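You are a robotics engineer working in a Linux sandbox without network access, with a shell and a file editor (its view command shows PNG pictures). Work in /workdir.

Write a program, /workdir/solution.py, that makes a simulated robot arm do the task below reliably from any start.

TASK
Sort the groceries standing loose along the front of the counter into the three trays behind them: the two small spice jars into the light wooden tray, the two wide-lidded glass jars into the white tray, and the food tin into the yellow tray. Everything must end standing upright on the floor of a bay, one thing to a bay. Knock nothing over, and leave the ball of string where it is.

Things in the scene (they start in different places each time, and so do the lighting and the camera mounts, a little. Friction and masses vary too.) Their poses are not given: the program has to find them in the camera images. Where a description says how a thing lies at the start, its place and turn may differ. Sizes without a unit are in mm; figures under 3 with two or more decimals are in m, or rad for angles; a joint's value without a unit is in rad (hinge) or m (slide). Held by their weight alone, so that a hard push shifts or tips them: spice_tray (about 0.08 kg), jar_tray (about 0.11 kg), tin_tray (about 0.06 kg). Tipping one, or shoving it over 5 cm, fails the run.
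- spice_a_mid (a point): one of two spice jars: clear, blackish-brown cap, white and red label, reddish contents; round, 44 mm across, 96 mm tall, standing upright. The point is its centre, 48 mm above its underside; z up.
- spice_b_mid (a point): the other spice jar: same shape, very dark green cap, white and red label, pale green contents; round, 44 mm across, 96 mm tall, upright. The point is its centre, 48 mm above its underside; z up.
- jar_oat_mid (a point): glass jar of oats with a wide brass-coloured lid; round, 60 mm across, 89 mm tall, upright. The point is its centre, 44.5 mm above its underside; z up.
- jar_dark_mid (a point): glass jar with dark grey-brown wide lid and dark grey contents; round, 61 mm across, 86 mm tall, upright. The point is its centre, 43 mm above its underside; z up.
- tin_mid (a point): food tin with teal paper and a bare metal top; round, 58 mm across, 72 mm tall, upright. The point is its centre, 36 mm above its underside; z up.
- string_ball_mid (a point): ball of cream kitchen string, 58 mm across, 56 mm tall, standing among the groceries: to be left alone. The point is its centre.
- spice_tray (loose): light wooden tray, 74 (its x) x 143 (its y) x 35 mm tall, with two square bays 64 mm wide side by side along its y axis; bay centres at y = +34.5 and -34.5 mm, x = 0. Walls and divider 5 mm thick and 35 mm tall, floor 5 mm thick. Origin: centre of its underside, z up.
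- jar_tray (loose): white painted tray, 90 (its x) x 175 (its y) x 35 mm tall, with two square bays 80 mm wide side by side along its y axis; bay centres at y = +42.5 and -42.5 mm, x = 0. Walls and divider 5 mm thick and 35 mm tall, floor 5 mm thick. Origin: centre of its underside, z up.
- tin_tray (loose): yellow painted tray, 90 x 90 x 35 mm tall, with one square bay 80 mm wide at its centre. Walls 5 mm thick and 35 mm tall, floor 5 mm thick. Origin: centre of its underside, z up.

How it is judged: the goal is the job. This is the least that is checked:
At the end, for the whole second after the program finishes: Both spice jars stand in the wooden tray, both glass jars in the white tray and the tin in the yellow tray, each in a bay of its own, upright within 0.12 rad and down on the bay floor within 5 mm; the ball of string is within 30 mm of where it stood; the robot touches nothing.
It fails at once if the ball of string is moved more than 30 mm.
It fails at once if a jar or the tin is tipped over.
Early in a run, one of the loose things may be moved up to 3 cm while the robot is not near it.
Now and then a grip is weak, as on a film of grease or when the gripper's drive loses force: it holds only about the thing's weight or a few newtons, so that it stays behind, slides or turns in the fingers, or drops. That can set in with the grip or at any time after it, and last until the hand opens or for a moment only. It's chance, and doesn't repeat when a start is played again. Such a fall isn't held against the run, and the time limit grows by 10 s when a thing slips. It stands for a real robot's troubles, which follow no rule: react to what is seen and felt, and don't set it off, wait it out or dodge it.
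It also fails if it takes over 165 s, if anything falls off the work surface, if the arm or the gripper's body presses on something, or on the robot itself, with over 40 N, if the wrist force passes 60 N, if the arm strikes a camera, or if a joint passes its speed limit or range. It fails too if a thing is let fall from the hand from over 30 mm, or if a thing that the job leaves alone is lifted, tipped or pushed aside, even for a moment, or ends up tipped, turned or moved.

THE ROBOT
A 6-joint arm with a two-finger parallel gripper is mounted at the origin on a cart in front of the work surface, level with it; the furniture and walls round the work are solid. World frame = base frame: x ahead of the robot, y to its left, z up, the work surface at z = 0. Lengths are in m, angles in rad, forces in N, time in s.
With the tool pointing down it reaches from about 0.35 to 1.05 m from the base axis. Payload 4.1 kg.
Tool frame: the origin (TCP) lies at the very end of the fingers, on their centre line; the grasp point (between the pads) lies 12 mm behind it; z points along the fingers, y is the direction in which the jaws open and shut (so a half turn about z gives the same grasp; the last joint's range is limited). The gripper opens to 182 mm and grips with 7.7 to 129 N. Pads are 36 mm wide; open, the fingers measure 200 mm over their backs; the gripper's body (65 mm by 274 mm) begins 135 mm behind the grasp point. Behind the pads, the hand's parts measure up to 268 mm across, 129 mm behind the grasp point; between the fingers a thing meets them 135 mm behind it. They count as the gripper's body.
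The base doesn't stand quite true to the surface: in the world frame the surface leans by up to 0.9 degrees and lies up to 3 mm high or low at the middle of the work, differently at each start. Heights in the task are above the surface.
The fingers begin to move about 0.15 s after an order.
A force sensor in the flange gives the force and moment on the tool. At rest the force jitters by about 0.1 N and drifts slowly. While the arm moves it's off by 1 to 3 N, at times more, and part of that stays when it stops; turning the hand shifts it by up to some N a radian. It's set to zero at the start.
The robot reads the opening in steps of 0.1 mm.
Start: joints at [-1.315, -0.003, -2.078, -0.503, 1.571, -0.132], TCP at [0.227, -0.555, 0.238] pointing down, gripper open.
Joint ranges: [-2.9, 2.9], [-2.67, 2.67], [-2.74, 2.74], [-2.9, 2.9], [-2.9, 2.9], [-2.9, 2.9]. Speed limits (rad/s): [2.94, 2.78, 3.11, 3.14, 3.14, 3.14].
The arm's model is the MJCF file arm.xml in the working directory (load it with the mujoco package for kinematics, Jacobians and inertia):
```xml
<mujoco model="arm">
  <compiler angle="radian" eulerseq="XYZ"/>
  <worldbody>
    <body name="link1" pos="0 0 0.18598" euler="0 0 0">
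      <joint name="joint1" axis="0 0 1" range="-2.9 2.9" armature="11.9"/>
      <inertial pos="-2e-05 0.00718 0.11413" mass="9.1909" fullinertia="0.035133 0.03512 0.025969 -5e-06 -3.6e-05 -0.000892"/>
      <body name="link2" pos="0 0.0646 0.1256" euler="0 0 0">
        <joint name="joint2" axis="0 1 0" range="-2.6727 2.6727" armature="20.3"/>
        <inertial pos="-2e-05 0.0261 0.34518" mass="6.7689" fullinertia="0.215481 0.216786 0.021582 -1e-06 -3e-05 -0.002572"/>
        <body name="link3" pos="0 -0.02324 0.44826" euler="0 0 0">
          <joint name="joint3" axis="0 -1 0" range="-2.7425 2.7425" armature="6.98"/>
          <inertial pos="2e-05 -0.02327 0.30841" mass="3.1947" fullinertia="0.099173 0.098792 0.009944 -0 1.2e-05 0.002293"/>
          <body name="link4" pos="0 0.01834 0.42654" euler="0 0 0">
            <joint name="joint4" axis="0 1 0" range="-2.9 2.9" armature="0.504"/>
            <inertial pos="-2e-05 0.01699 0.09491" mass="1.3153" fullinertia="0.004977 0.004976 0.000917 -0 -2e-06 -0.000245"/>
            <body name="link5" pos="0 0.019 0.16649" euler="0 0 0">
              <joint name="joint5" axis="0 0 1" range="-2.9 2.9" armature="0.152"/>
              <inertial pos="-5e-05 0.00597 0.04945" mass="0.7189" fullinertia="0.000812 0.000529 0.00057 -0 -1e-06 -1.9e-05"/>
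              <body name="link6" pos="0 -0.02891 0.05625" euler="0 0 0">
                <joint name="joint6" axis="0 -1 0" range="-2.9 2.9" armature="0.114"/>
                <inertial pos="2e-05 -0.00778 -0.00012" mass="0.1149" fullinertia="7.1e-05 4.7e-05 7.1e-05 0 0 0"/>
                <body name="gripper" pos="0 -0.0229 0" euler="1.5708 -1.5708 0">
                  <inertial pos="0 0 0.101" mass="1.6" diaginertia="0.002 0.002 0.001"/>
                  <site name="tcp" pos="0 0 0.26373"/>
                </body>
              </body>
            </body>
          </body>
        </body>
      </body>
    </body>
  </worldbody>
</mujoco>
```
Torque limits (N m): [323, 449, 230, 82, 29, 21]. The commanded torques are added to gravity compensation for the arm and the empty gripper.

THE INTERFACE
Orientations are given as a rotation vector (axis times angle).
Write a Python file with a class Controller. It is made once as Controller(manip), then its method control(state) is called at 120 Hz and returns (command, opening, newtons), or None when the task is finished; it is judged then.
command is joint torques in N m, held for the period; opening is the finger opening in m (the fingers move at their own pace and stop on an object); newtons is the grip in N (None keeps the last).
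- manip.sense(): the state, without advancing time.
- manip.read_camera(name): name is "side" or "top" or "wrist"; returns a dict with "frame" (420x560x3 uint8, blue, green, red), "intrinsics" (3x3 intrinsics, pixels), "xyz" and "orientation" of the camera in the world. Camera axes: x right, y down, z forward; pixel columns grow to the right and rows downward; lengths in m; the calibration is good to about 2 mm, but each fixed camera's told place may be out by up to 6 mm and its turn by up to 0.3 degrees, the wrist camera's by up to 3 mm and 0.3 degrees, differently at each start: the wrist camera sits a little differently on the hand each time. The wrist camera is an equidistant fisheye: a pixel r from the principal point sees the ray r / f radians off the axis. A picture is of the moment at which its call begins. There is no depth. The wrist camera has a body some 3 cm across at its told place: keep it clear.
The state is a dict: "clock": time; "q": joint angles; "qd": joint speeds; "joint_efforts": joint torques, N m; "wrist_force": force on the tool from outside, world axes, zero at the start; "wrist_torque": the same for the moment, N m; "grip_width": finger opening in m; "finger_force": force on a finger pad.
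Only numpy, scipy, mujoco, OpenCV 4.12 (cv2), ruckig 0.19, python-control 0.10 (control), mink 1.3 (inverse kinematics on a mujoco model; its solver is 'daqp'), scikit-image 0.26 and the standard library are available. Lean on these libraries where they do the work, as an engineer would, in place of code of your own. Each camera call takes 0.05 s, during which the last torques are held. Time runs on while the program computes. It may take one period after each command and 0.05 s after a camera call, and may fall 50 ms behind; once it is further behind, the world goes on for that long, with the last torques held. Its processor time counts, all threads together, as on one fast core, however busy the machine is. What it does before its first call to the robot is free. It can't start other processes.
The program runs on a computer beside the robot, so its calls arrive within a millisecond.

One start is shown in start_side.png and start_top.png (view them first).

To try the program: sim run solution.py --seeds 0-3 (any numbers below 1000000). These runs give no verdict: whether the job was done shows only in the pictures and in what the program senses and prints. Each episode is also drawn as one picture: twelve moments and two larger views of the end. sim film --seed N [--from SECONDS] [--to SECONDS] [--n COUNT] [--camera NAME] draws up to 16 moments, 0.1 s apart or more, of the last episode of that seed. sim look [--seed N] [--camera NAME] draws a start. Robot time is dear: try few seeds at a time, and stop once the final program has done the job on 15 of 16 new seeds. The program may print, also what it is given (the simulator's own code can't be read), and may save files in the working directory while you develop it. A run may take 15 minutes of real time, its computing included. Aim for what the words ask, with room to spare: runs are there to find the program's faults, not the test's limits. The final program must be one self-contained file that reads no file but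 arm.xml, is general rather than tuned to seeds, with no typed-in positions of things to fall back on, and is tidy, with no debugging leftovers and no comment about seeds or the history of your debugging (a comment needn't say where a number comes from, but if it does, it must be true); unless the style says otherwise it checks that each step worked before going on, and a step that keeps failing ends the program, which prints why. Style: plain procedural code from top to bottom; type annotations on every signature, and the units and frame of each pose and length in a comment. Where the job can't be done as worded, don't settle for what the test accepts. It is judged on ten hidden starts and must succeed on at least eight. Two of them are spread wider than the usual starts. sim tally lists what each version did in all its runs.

View /workdir/start_side.png

View /workdir/start_top.png

```bash
cd /workdir; ls -la; cat arm.xml | head -50; sim --help; nproc; python -V
```

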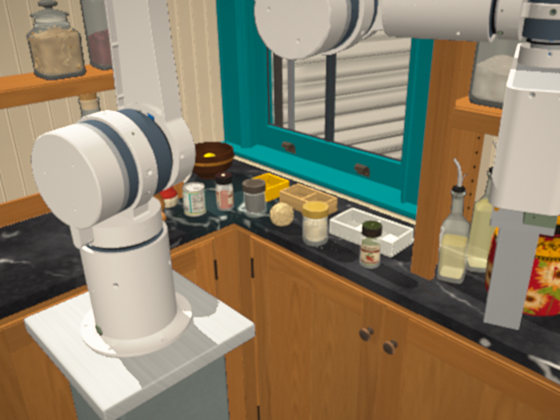

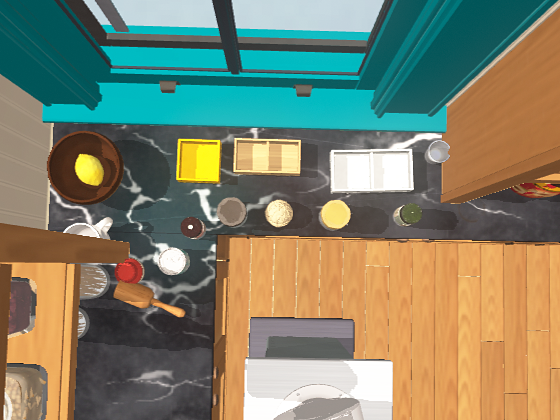

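```text
total 628
drwxr-xr-x  3 agent agent   4096 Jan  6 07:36 .
drwxr-xr-x 23 root  root    4096 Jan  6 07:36 ..
-rw-r--r--  1 agent agent   2097 Jan  1  1970 arm.xml
drwxr-xr-x  2 agent agent   4096 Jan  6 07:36 pics
-rw-r--r--  1 agent agent 317432 Jan  1  1970 start_side.png
-rw-r--r--  1 agent agent 305422 Jan  1  1970 start_top.png
<mujoco model="arm">
  <compiler angle="radian" eulerseq="XYZ"/>
  <worldbody>
    <body name="link1" pos="0 0 0.18598" euler="0 0 0">
      <joint name="joint1" axis="0 0 1" range="-2.9 2.9" armature="11.9"/>
      <inertial pos="-2e-05 0.00718 0.11413" mass="9.1909" fullinertia="0.035133 0.03512 0.025969 -5e-06 -3.6e-05 -0.000892"/>
      <body name="link2" pos="0 0.0646 0.1256" euler="0 0 0">
        <joint name="joint2" axis="0 1 0" range="-2.6727 2.6727" armature="20.3"/>
        <inertial pos="-2e-05 0.0261 0.34518" mass="6.7689" fullinertia="0.215481 0.216786 0.021582 -1e-06 -3e-05 -0.002572"/>
        <body name="link3" pos="0 -0.02324 0.44826" euler="0 0 0">
          <joint name="joint3" axis="0 -1 0" range="-2.7425 2.7425" armature="6.98"/>
          <inertial pos="2e-05 -0.02327 0.30841" mass="3.1947" fullinertia="0.099173 0.098792 0.009944 -0 1.2e-05 0.002293"/>
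          <body name="link4" pos="0 0.01834 0.42654" euler="0 0 0">
            <joint name="joint4" axis="0 1 0" range="-2.9 2.9" armature="0.504"/>
            <inertial pos="-2e-05 0.01699 0.09491" mass="1.3153" fullinertia="0.004977 0.004976 0.000917 -0 -2e-06 -0.000245"/>
            <body name="link5" pos="0 0.019 0.16649" euler="0 0 0">
              <joint name="joint5" axis="0 0 1" range="-2.9 2.9" armature="0.152"/>
              <inertial pos="-5e-05 0.00597 0.04945" mass="0.7189" fullinertia="0.000812 0.000529 0.00057 -0 -1e-06 -1.9e-05"/>
              <body name="link6" pos="0 -0.02891 0.05625" euler="0 0 0">
                <joint name="joint6" axis="0 -1 0" range="-2.9 2.9" armature="0.114"/>
                <inertial pos="2e-05 -0.00778 -0.00012" mass="0.1149" fullinertia="7.1e-05 4.7e-05 7.1e-05 0 0 0"/>
                <body name="gripper" pos="0 -0.0229 0" euler="1.5708 -1.5708 0">
                  <inertial pos="0 0 0.101" mass="1.6" diaginertia="0.002 0.002 0.001"/>
                  <site name="tcp" pos="0 0 0.26373"/>
                </body>
              </body>
            </body>
          </body>
        </body>
      </body>
    </body>
  </worldbody>
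</mujoco>usage: sim [-h] {run,look,film,tally} ...

positional arguments:
  {run,look,film,tally}

options:
  -h, --help            show this help message and exit
4
Python 3.13.15
```

```bash
cd /workdir; sim run -h; sim look -h; sim film -h; for s in 1 2 3; do sim look --seed $s; done; sim look --seed 1 --camera wrist; ls pics
```

```text
usage: sim run [-h] [--seeds SEEDS] [--film] program

positional arguments:
  program

options:
  -h, --help     show this help message and exit
  --seeds SEEDS
  --film
usage: sim look [-h] [--seed SEED] [--camera CAMERA]

options:
  -h, --help       show this help message and exit
  --seed SEED
  --camera CAMERA
usage: sim film [-h] [--seed SEED] [--from START] [--to STOP] [--n N]
                [--camera CAMERA]

options:
  -h, --help       show this help message and exit
  --seed SEED
  --from START
  --to STOP
  --n N
  --camera CAMERA
picture: /workdir/pics/look_1.png
picture: /workdir/pics/look_2.png
picture: /workdir/pics/look_3.png
picture: /workdir/pics/look_4.png
look_1.png
look_2.png
look_3.png
look_4.png
```

View /workdir/pics/look_1.png

View /workdir/pics/look_2.png

View /workdir/pics/look_4.png

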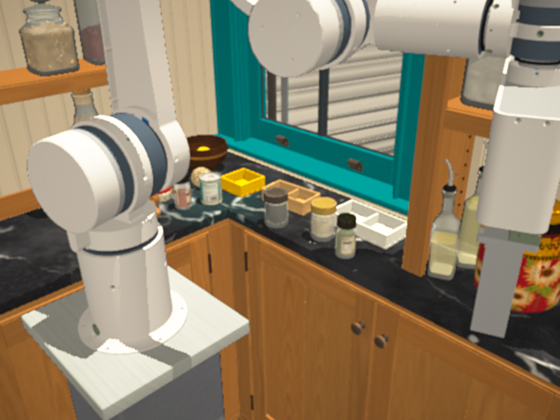

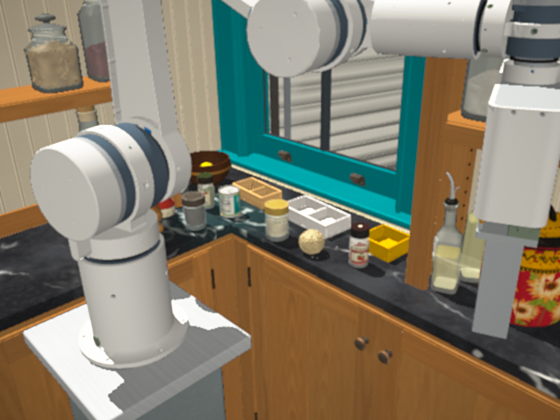

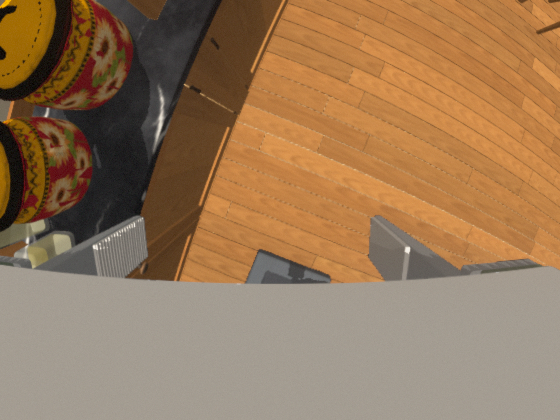

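```bash
cd /workdir; mkdir -p dev; cat > dev/probe.py <<'E'
import numpy as np, pickle, cv2
class Controller:
    def __init__(s, m):
        s.m=m; s.n=0
    def control(s, st):
        if s.n==0:
            print(st)
            d={n:s.m.read_camera(n) for n in ("top","side","wrist")}
            for n in d: print(n,{k:v for k,v in d[n].items() if k!='frame'})
            pickle.dump((st,d),open('/workdir/dev/probe.pkl','wb'))
        s.n+=1
        if s.n>3: return None
        return np.zeros(6),0.18,20
E
time sim run dev/probe.py --seeds 0; ls dev; for s in $(seq 1 16); do sim look --seed $s --camera top; done
```

```text
seed 0: ran (1.47 s)
  peaks (forces smoothed over 0.04 s; joint_speed as a share of its limit): {'wrist_N': 0.06, 'joint_speed': 0.0}
  printed:
    {'clock': 0.0, 'q': array([-1.31450138, -0.00296289, -2.07835059, -0.50315911,  1.57080085,
           -0.13151093]), 'qd': array([ 8.02685626e-04, -4.63861224e-04, -1.61972513e-03, -6.72144539e-04,
           -1.33639563e-03, -5.23422833e-05]), 'joint_efforts': array([-9.45190174e-02, -2.81303217e+01,  2.87662318e+01, -6.51961729e+00,
           -1.12768965e-02,  1.61562034e-02]), 'wrist_force': array([0., 0., 0.]), 'wrist_torque': array([-8.73128462e-05, -1.22851964e-03,  7.43144307e-04]), 'finger_force': 0.0, 'grip_width': 0.182156}
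    top {'intrinsics': array([[637.39767421,   0.        , 285.24334289],
           [  0.        , 637.39767421, 213.45895246],
           [  0.        ,   0.        ,   1.        ]]), 'xyz': array([0.37539955, 0.09737572, 1.37454997]), 'orientation': array([-2.18323898,  2.1779343 , -0.07295898])}
    side {'intrinsics': array([[533.90300552,   0.        , 278.19421879],
           [  0.        , 533.90300552, 206.03436513],
           [  0.        ,   0.        ,   1.        ]]), 'xyz': array([-0.38032146, -0.78186159,  0.60268441]), 'orientation': array([-1.86517776,  0.79035705, -0.47397018])}
    wrist {'intrinsics': array([[325.1922621 ,   0.        , 282.12356927],
           [  0.        , 325.1922621 , 207.87415434],
           [  0.        ,   0.        ,   1.        ]]), 'xyz': array([ 0.23675547, -0.62973929,  0.48012326]), 'orientation': array([ 0.59824629, -3.02850098, -0.30848683])}
seed 0 drawn, picture: /workdir/pics/film_1_0.png
1 run
probe.pkl
probe.py
picture: /workdir/pics/look_5.png
picture: /workdir/pics/look_6.png
picture: /workdir/pics/look_7.png
picture: /workdir/pics/look_8.png
picture: /workdir/pics/look_9.png
picture: /workdir/pics/look_10.png
picture: /workdir/pics/look_11.png
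picture: /workdir/pics/look_12.png
picture: /workdir/pics/look_13.png
picture: /workdir/pics/look_14.png
picture: /workdir/pics/look_15.png
picture: /workdir/pics/look_16.png
picture: /workdir/pics/look_17.png
picture: /workdir/pics/look_18.png
picture: /workdir/pics/look_19.png
picture: /workdir/pics/look_20.png

real	0m10.630s
user	0m0.027s
sys	0m0.009s
```

```bash
cd /workdir; python -c "
import cv2,numpy as np
ims=[cv2.resize(cv2.imread(f'pics/look_{i}.png')[100:320,30:500],None,fx=1.7,fy=1.7,interpolation=cv2.INTER_CUBIC) for i in range(5,21)]
for k in range(2):
  cv2.imwrite(f'dev/m{k}.png',np.vstack([np.hstack(ims[8*k+2*j:8*k+2*j+2]) for j in range(4)]))
"
```

View /workdir/dev/m0.png

View /workdir/dev/m1.png

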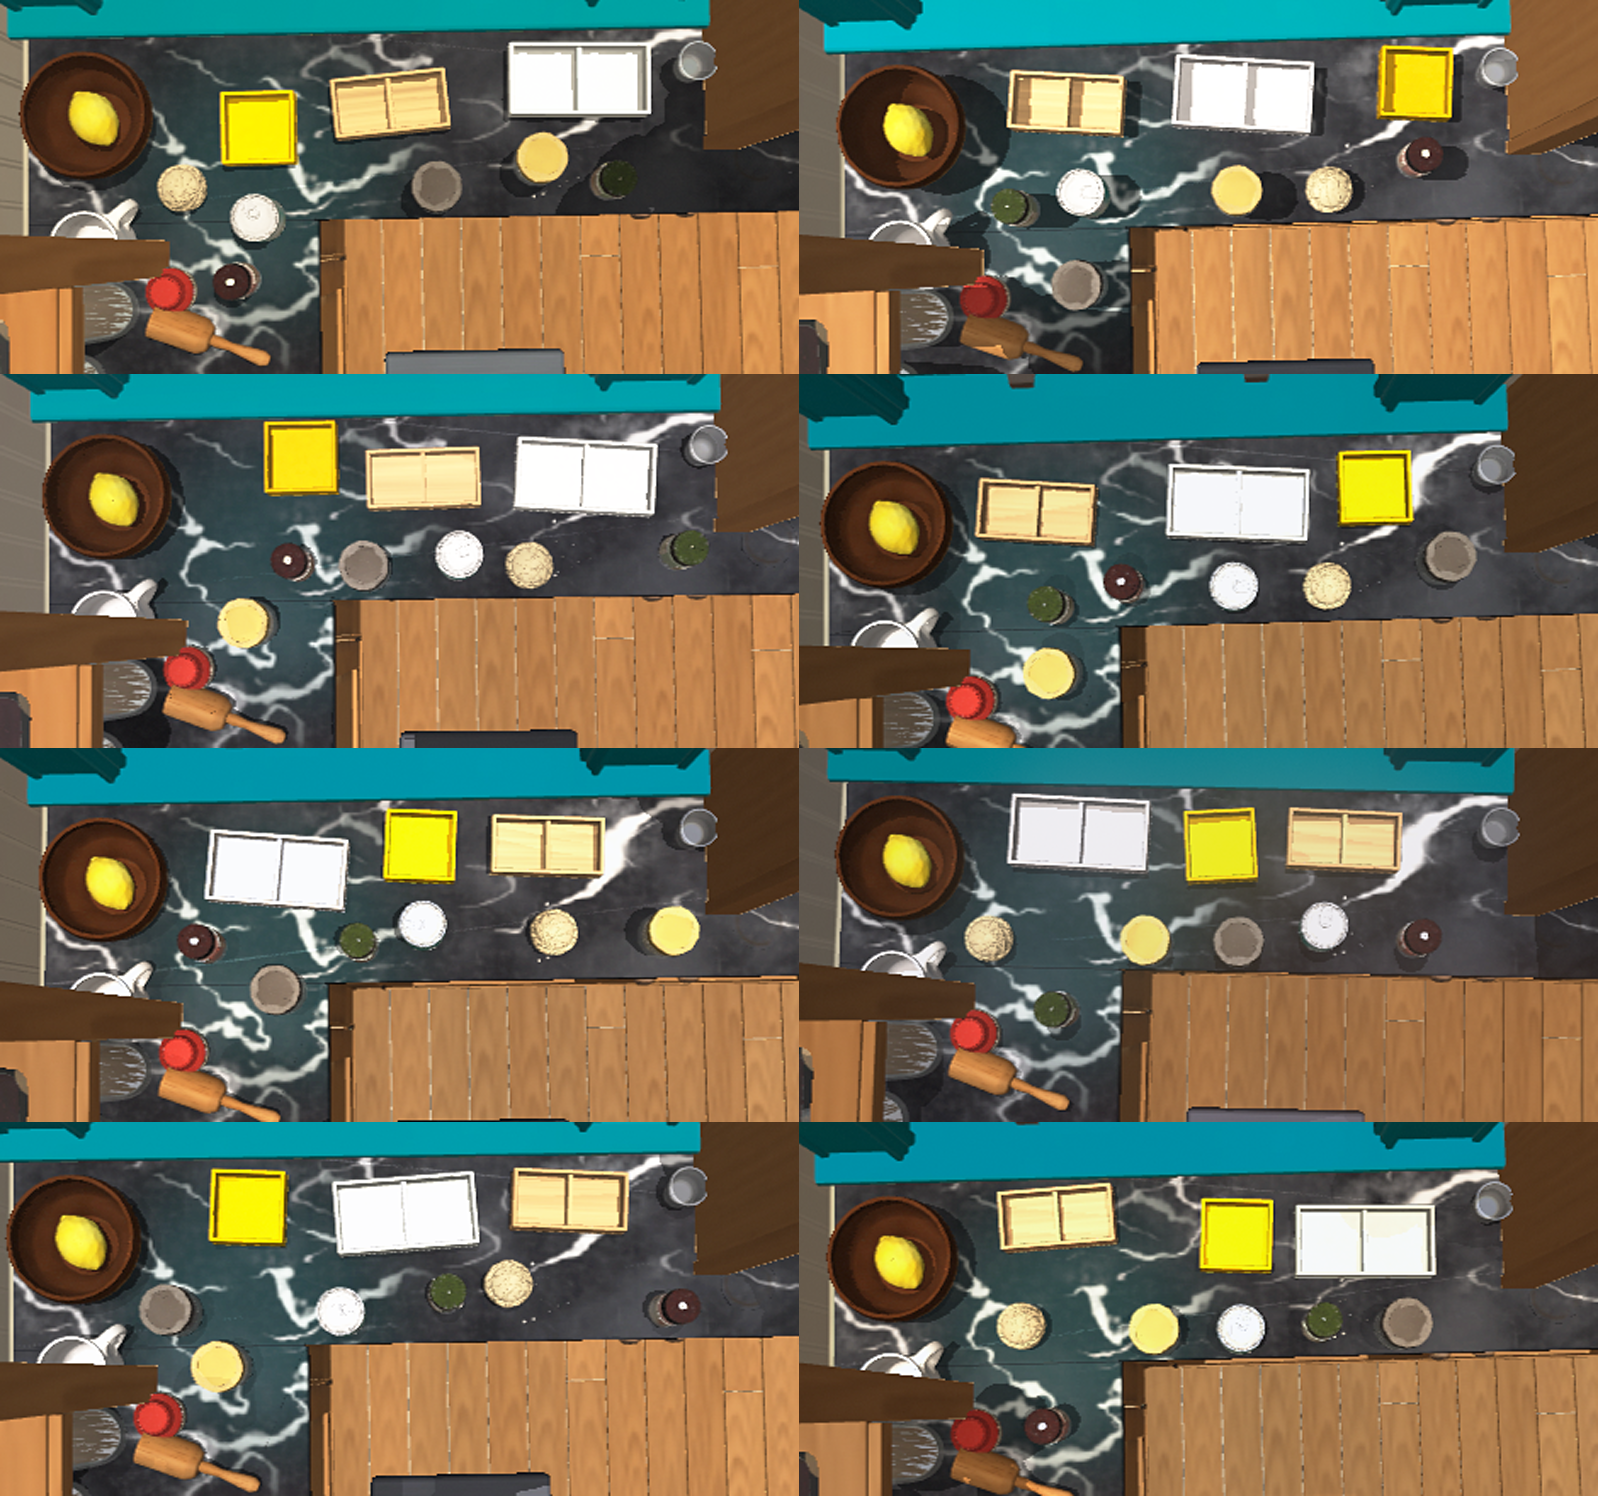

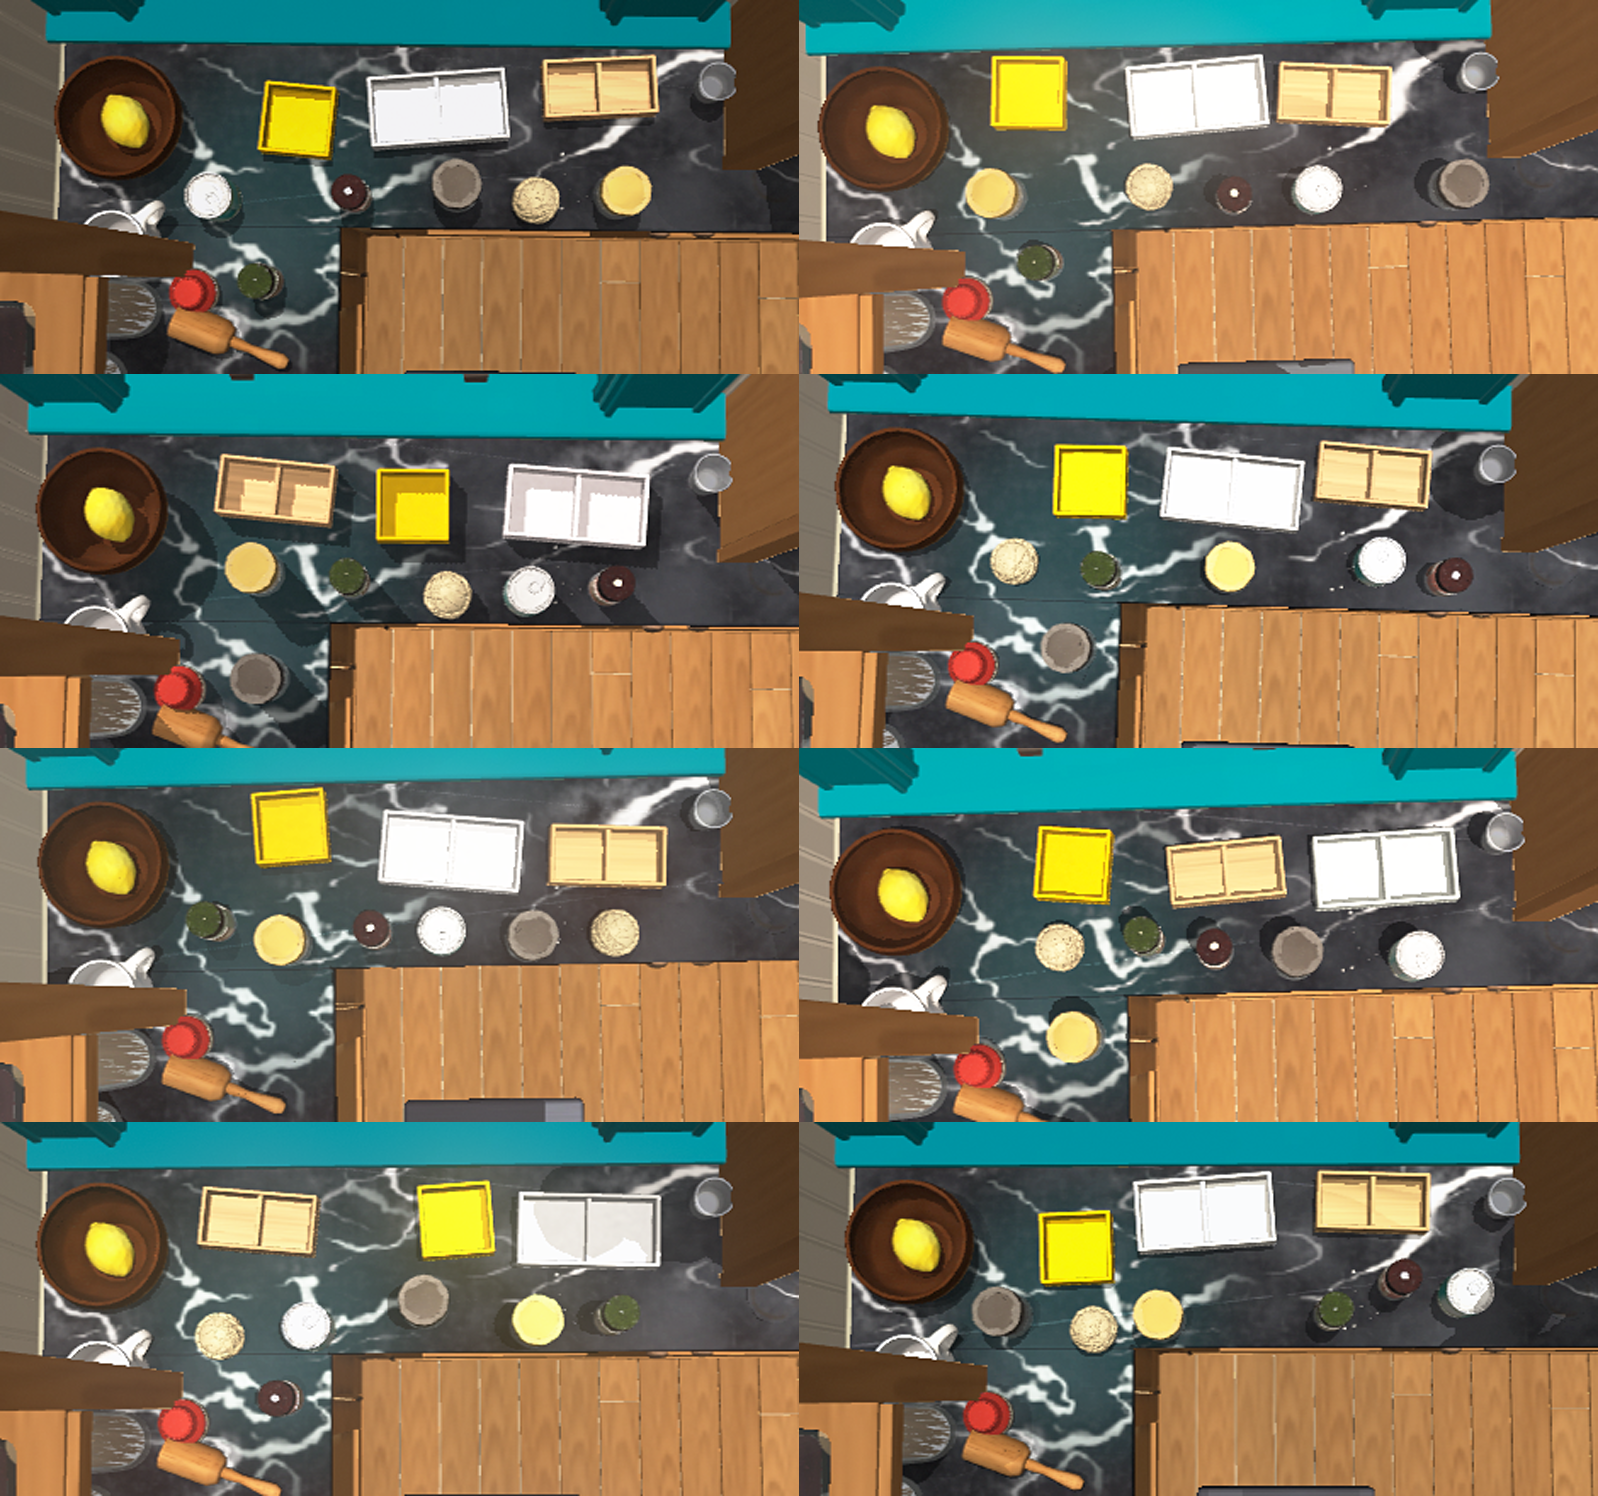

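```bash
cd /workdir; cat > dev/geo.py <<'E'
import numpy as np, pickle, cv2
from scipy.spatial.transform import Rotation as Rot
st,d=pickle.load(open('dev/probe.pkl','rb'))
def proj(c,P):
    R=Rot.from_rotvec(c['orientation']).as_matrix(); p=(np.asarray(P)-c['xyz'])@R; K=c['intrinsics']
    return p[...,:2]/p[...,2:]*K[0,0]+K[:2,2]
def ray(c,u,v):
    R=Rot.from_rotvec(c['orientation']).as_matrix();K=c['intrinsics']
    return R@np.array([(u-K[0,2])/K[0,0],(v-K[1,2])/K[0,0],1])
def onz(c,u,v,z):
    r=ray(c,u,v); return c['xyz']+r*(z-c['xyz'][2])/r[2]
if __name__=='__main__':
  for n in ('top','side'):
    im=cv2.resize(d[n]['frame'],None,fx=3,fy=3,interpolation=cv2.INTER_CUBIC)
    for x in np.arange(0,0.9,.1):
      for y in np.arange(-.7,.9,.1):
        u=(proj(d[n],[x,y,0])+.5)*3-.5
        if abs(u).max()<3000:
          cv2.circle(im,tuple(u.astype(int)),3,(255,0,255),-1); cv2.putText(im,f'{x:.1f},{y:.1f}',tuple(u.astype(int)+4),0,.4,(255,0,255))
    cv2.imwrite(f'dev/{n}3.png',im)
  import mujoco
  m=mujoco.MjModel.from_xml_path('arm.xml');dd=mujoco.MjData(m);dd.qpos[:]=st['q'];mujoco.mj_forward(m,dd)
  R=dd.site_xmat[0].reshape(3,3);print(R,dd.site_xpos)
  print(R.T@(d['wrist']['xyz']-dd.site_xpos[0]),R.T@Rot.from_rotvec(d['wrist']['orientation']).as_matrix())
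  print(dd.xpos)
E
python dev/geo.py
```

View /workdir/dev/top3.png

View /workdir/dev/side3.png

View /workdir/pics/film_1_0.png

```text
[[ 3.78154483e-01 -9.25742438e-01 -3.55298119e-04]
 [-9.25741418e-01 -3.78154599e-01  1.38801591e-03]
 [-1.41930285e-03 -1.95970255e-04 -9.99998974e-01]] [[ 0.226796   -0.55497622  0.23776866]]
[ 0.07263352  0.0190046  -0.24246165] [[ 2.24492900e-03 -9.79747683e-01 -2.00223470e-01]
 [ 9.99997474e-01  2.17640662e-03  5.62341581e-04]
 [-1.15185177e-04 -2.00224226e-01  9.79750094e-01]]
[[ 0.          0.          0.        ]
 [ 0.          0.          0.18598   ]
 [ 0.0624899   0.01637599  0.31158   ]
 [ 0.03967233  0.01176945  0.75983803]
 [ 0.15206476 -0.34476643  0.55362736]
 [ 0.21264902 -0.50100154  0.55338891]
 [ 0.22689792 -0.55537403  0.52439837]
 [ 0.2268897  -0.55534228  0.50149839]]
```

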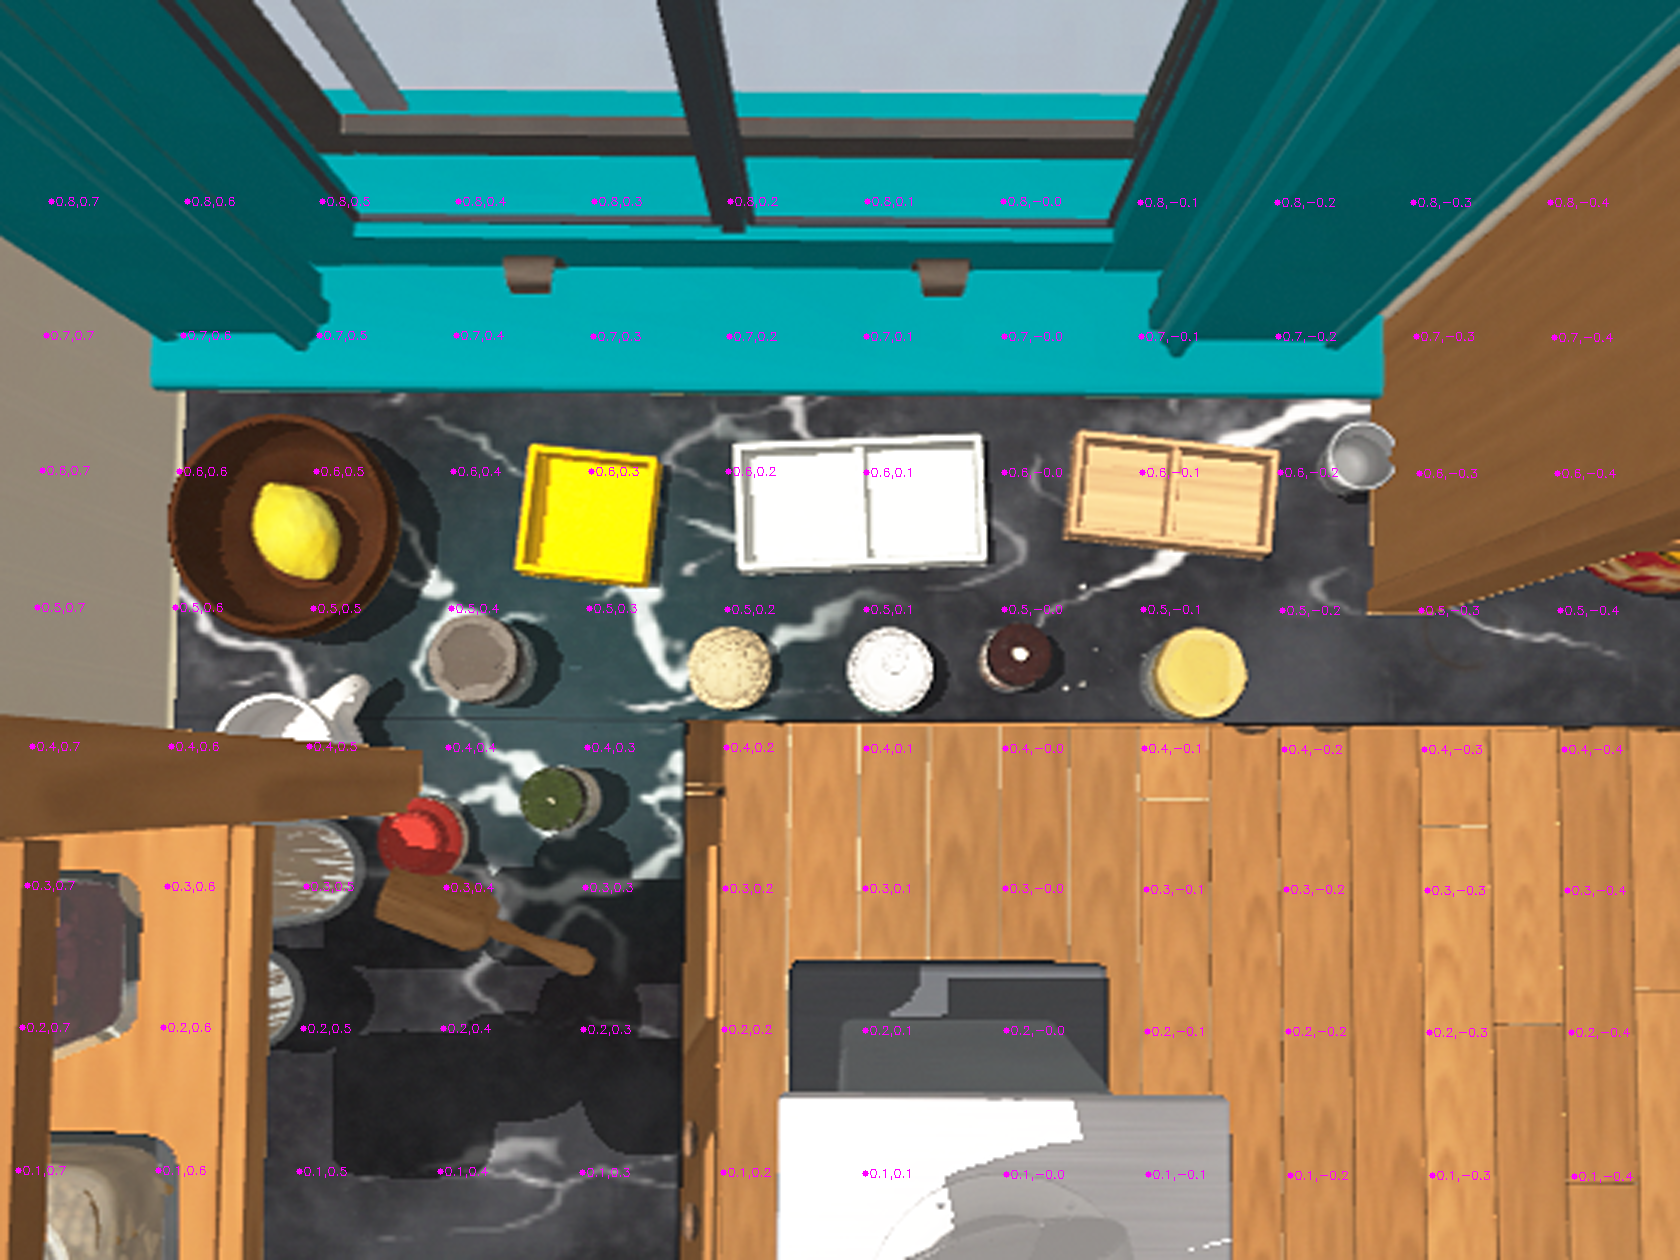

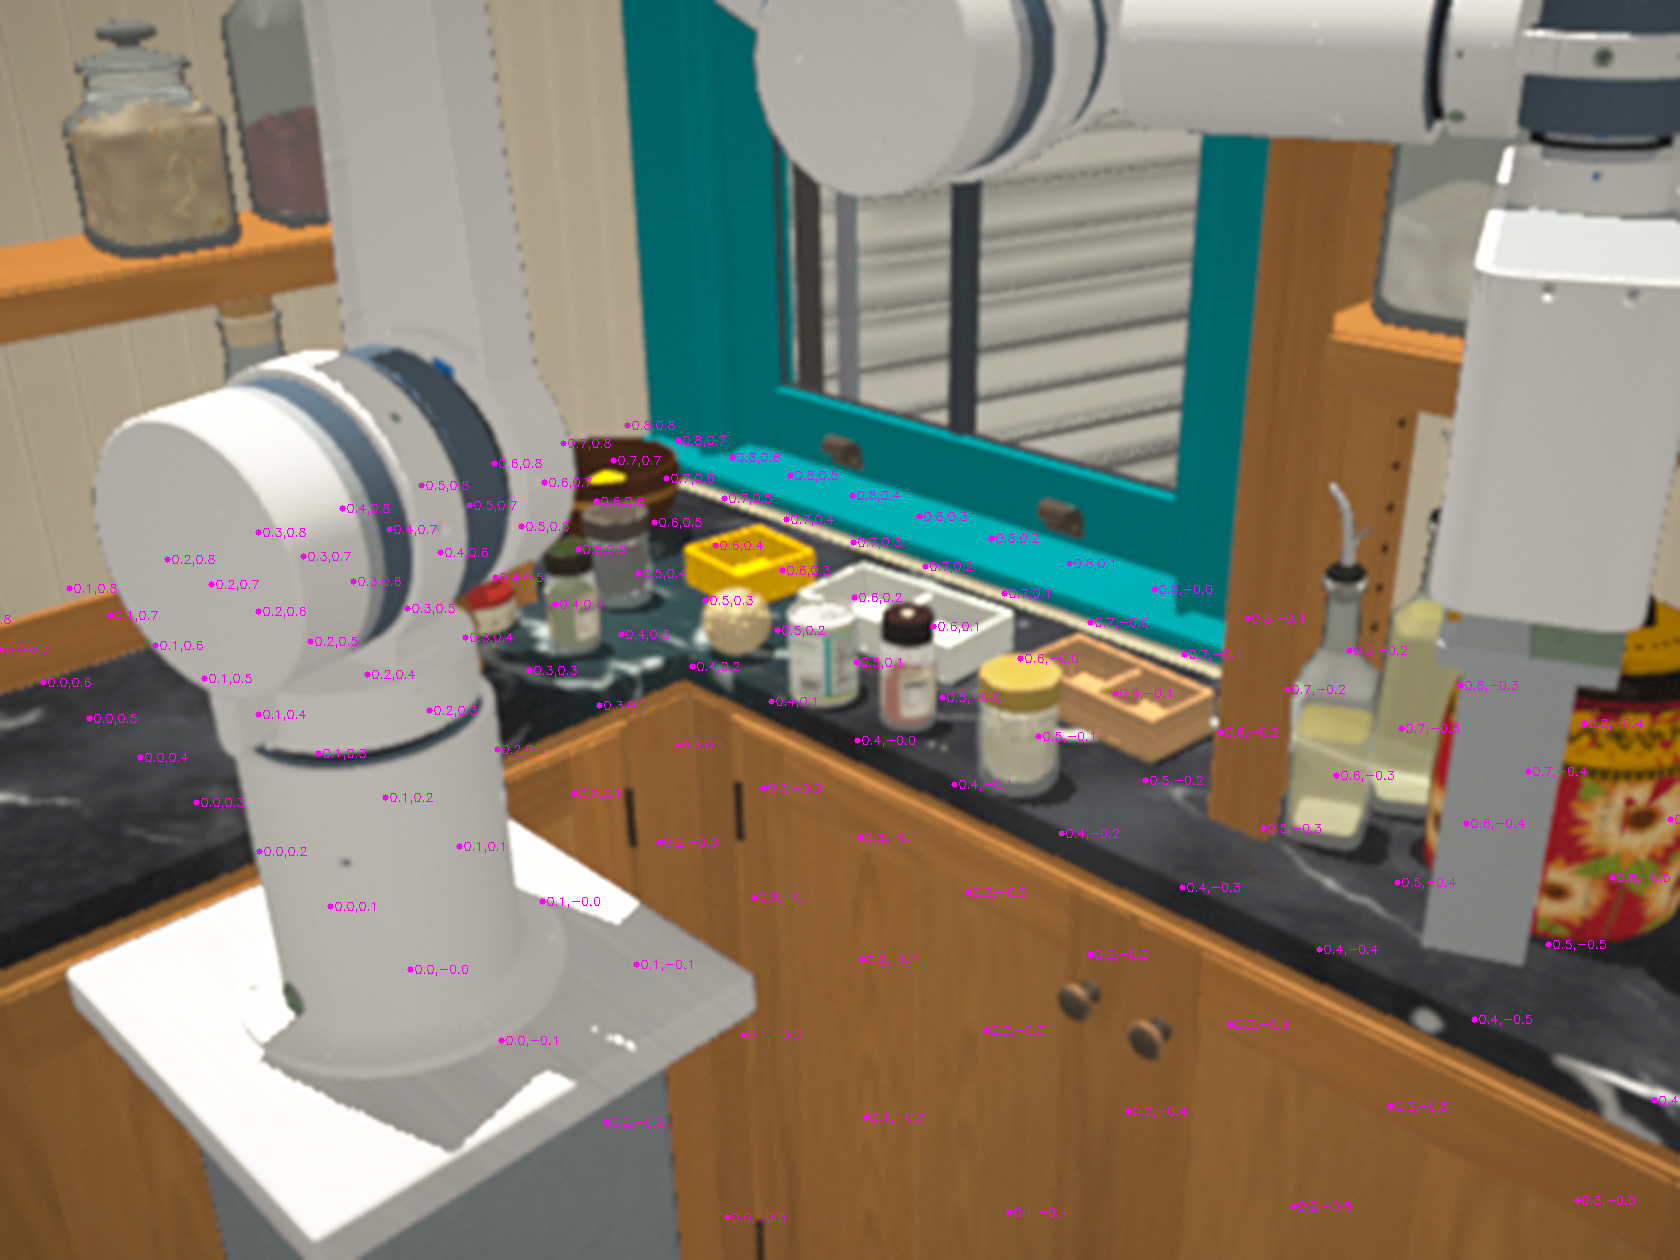

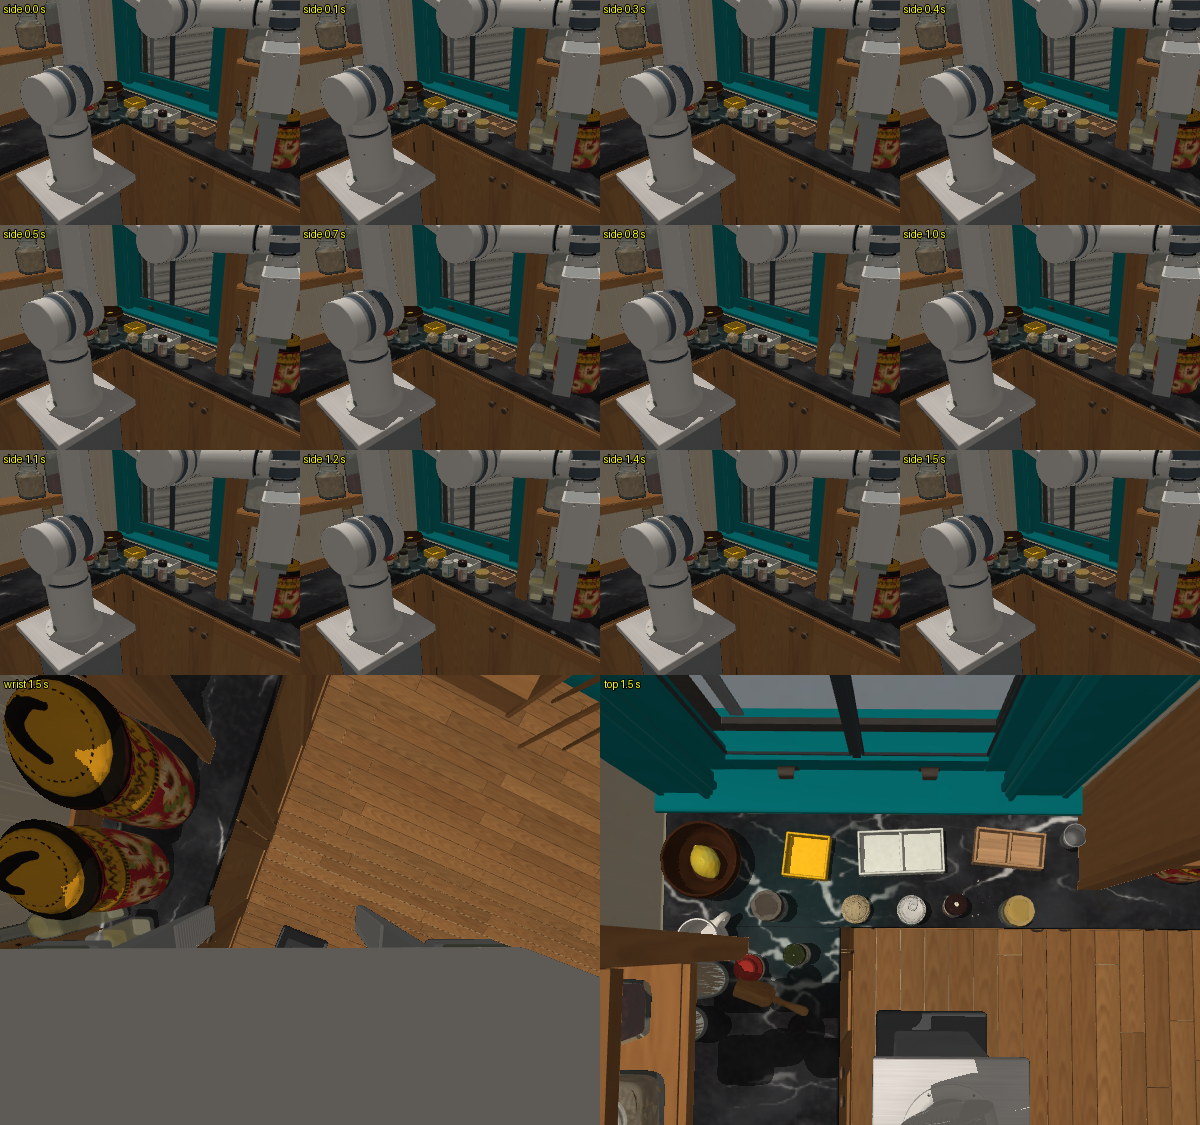

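```bash
cd /workdir; cat > dev/survey.py <<'E'
import numpy as np, pickle, mujoco, time
from scipy.spatial.transform import Rotation as Rot
m=mujoco.MjModel.from_xml_path('arm.xml'); d=mujoco.MjData(m)
def rot(yaw,tilt): return Rot.from_euler('z',yaw).as_matrix()@np.diag([1,-1,-1.])@Rot.from_euler('y',tilt).as_matrix()
def fk(q):
    d.qpos[:]=q; mujoco.mj_kinematics(m,d); mujoco.mj_comPos(m,d)
    return d.site_xpos[0].copy(), d.site_xmat[0].reshape(3,3).copy()
def ik(p,R,q):
    q=q.copy();J=np.zeros((6,6))
    for i in range(60):
        a,b=fk(q); e=np.r_[p-a,Rot.from_matrix(R@b.T).as_rotvec()]
        if abs(e).max()<1e-6: break
        mujoco.mj_jacSite(m,d,J[:3],J[3:],0); s=np.linalg.solve(J,e); q+=s*min(1,.3/abs(s).max())
    return q
class Controller:
    def __init__(s, mp):
        s.m=mp; s.g=s.run(); s.I=np.zeros(6); s.w=0.18; s.log=[]; s.pics=[]
    def control(s, st):
        s.st=st
        try: q,v,a=next(s.g)
        except StopIteration:
            pickle.dump((s.pics,s.log),open(f'/workdir/dev/surv_{int(time.time()*1000)}.pkl','wb')); return None
        d.qpos[:]=st['q']; d.qvel[:]=0; mujoco.mj_forward(m,d); M=np.zeros((6,6)); mujoco.mj_fullM(m,d,M) if False else None
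        for i in range(6): 
            o=np.zeros(6); mujoco.mj_mulM(m,d,o,np.eye(6)[i]); M[i]=o
        g=d.qfrc_bias.copy(); d.qvel[:]=v; mujoco.mj_forward(m,d); c=d.qfrc_bias-g
        e=q-st['q']; W=28
        s.I+=M@e*W**2*4/120
        tau=M@(a+W*W*e+1.7*W*(v-st['qd']))+c+s.I
        s.log.append((st,q,v,tau,s.I.copy()))
        return tau,s.w,30
    def go(s,q1,T):
        q0=s.q; t0=s.st['clock']
        while True:
            u=min(1,(s.st['clock']-t0)/T); D=q1-q0
            yield q0+D*(10*u**3-15*u**4+6*u**5), D*(30*u**2-60*u**3+30*u**4)/T, D*(60*u-180*u**2+120*u**3)/T/T
            if s.st['clock']-t0>T+.35: break
        s.q=q1
    def snap(s,names):
        r={'st':s.st}
        for n in names:
            r[n]=s.m.read_camera(n)
            for i in range(6): yield s.q,np.zeros(6),np.zeros(6)
        s.pics.append(r)
    def run(s):
        s.q=s.st['q'].copy()
        yield from s.snap(['top','side','wrist'])
        for p,yaw,tilt,w in [((.2,-.41,.26),-1.1,0,.18),((.40,-.16,.26),-.4,0,.18),((.45,-.05,.26),0,0,.18),((.45,.1,.26),0,0,.18),((.42,.2,.26),.4,0,.18),
            ((.38,.25,.26),.9,0,.08),((.48,.2,.3),1.2,.5,.08),((.47,.25,.15),.5,0,.08),((.47,.1,.15),0,0,.08),((.47,-.05,.15),0,0,.06),((.48,-.05,.3),-1.0,.45,.06),((.5,0,.2),-1.57,0,.0),((.5,0,.2),1.57,0,.1)]:
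            s.w=w
            q=ik(np.array(p),rot(yaw,tilt),s.q)
            yield from s.go(q,max(1.2,1.3*abs(q-s.q).max()))
            print(p,np.round(q,2),np.round((fk(s.st['q'])[0]-p)*1000,2),np.round(s.st['wrist_force'],2),np.round(s.I,2))
            yield from s.snap(['wrist','side','top'])
E
sim run dev/survey.py --seeds 0
```

```text
seed 0: ran (29.2 s, 0.12 s of it while the program computed)
  peaks (forces smoothed over 0.04 s; joint_speed as a share of its limit): {'wrist_N': 2.33, 'joint_speed': 0.46}
  printed:
    (0.2, -0.41, 0.26) [-1.29 -0.4  -2.33 -0.36  1.57 -0.19] [-0.05  0.23 -0.11] [-0.5   0.34 -0.36] [ 29.91 -19.92 -17.89   5.7    0.3   -1.18]
    (0.4, -0.16, 0.26) [-0.56 -0.47 -2.37 -0.32  1.57 -0.16] [ 0.26  0.69 -0.01] [-7.04 -1.51 -0.18] [ 21.95 -22.07 -18.9    5.76   0.23   1.18]
    (0.45, -0.05, 0.26) [-0.29 -0.41 -2.33 -0.35  1.57 -0.29] [-0.01  0.31 -0.05] [-9.32 -4.35 -0.01] [26.51 22.26 19.01 -5.81  0.26 -1.18]
    (0.45, 0.1, 0.26) [ 0.05 -0.38 -2.32 -0.36  1.57  0.05] [-0.06  0.34 -0.01] [-9.31 -4.12 -0.48] [26.38 21.73 19.02 -5.75  0.25  1.14]
    (0.42, 0.2, 0.26) [ 0.27 -0.37 -2.31 -0.37  1.57 -0.13] [-0.08  0.22  0.  ] [-10.23  -7.12   0.  ] [27.6  22.52 19.12 -5.76  0.25 -1.16]
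    (0.38, 0.25, 0.26) [ 0.41 -0.4  -2.33 -0.36  1.57 -0.49] [-0.04  0.14  0.02] [ -9.72 -11.54  -0.04] [ 28.43 -22.53 -18.58   5.72   0.23  -1.12]
    (0.48, 0.2, 0.3) [-0.05 -0.42 -2.43 -0.61  2.04 -1.2 ] [0.22 0.31 0.43] [ -8.48 -11.95  -3.66] [-24.85 -21.89 -18.2   -5.63   1.97  -1.06]
    (0.47, 0.25, 0.15) [ 0.34 -0.01 -2.34 -0.76  1.57 -0.16] [ 0.24 -0.34 -0.  ] [-10.57  -8.16  -0.09] [26.04 21.66 18.04 -5.63 -1.93  1.03]
    (0.47, 0.1, 0.15) [ 0.05 -0.14 -2.46 -0.75  1.57  0.05] [ 0.03 -1.1  -0.02] [-8.79 -3.14 -0.27] [-26.83 -22.07 -17.7    5.71   0.09   1.15]
    (0.47, -0.05, 0.15) [-0.27 -0.16 -2.47 -0.74  1.57 -0.27] [ 0.04  0.16 -0.03] [-8.94 -3.75 -0.19] [-26.73 -22.98 -18.36   5.7    2.23  -1.14]
    (0.48, -0.05, 0.3) [-0.03 -0.44 -2.48 -0.73  1.2   0.92] [-0.08 -0.2   0.18] [-0.55 -0.7  -3.83] [ 27.79 -20.49 -18.58   5.74  -2.06   1.04]
    (0.5, 0, 0.2) [-0.16 -0.19 -2.35 -0.59  1.57  1.41] [ 0.08  0.51 -0.06] [ 3.14 -1.06  0.16] [-28.94  22.22  17.74   5.69   1.97   1.1 ]
    (0.5, 0, 0.2) [-0.16 -0.19 -2.35 -0.59  1.57 -1.73] [-0.07 -0.64  0.09] [-6.640e+00 -1.581e+01  1.000e-02] [ 17.96 -15.4  -11.5    2.37  -1.79  -1.14]
seed 0 drawn, picture: /workdir/pics/film_2_0.png
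1 run
```

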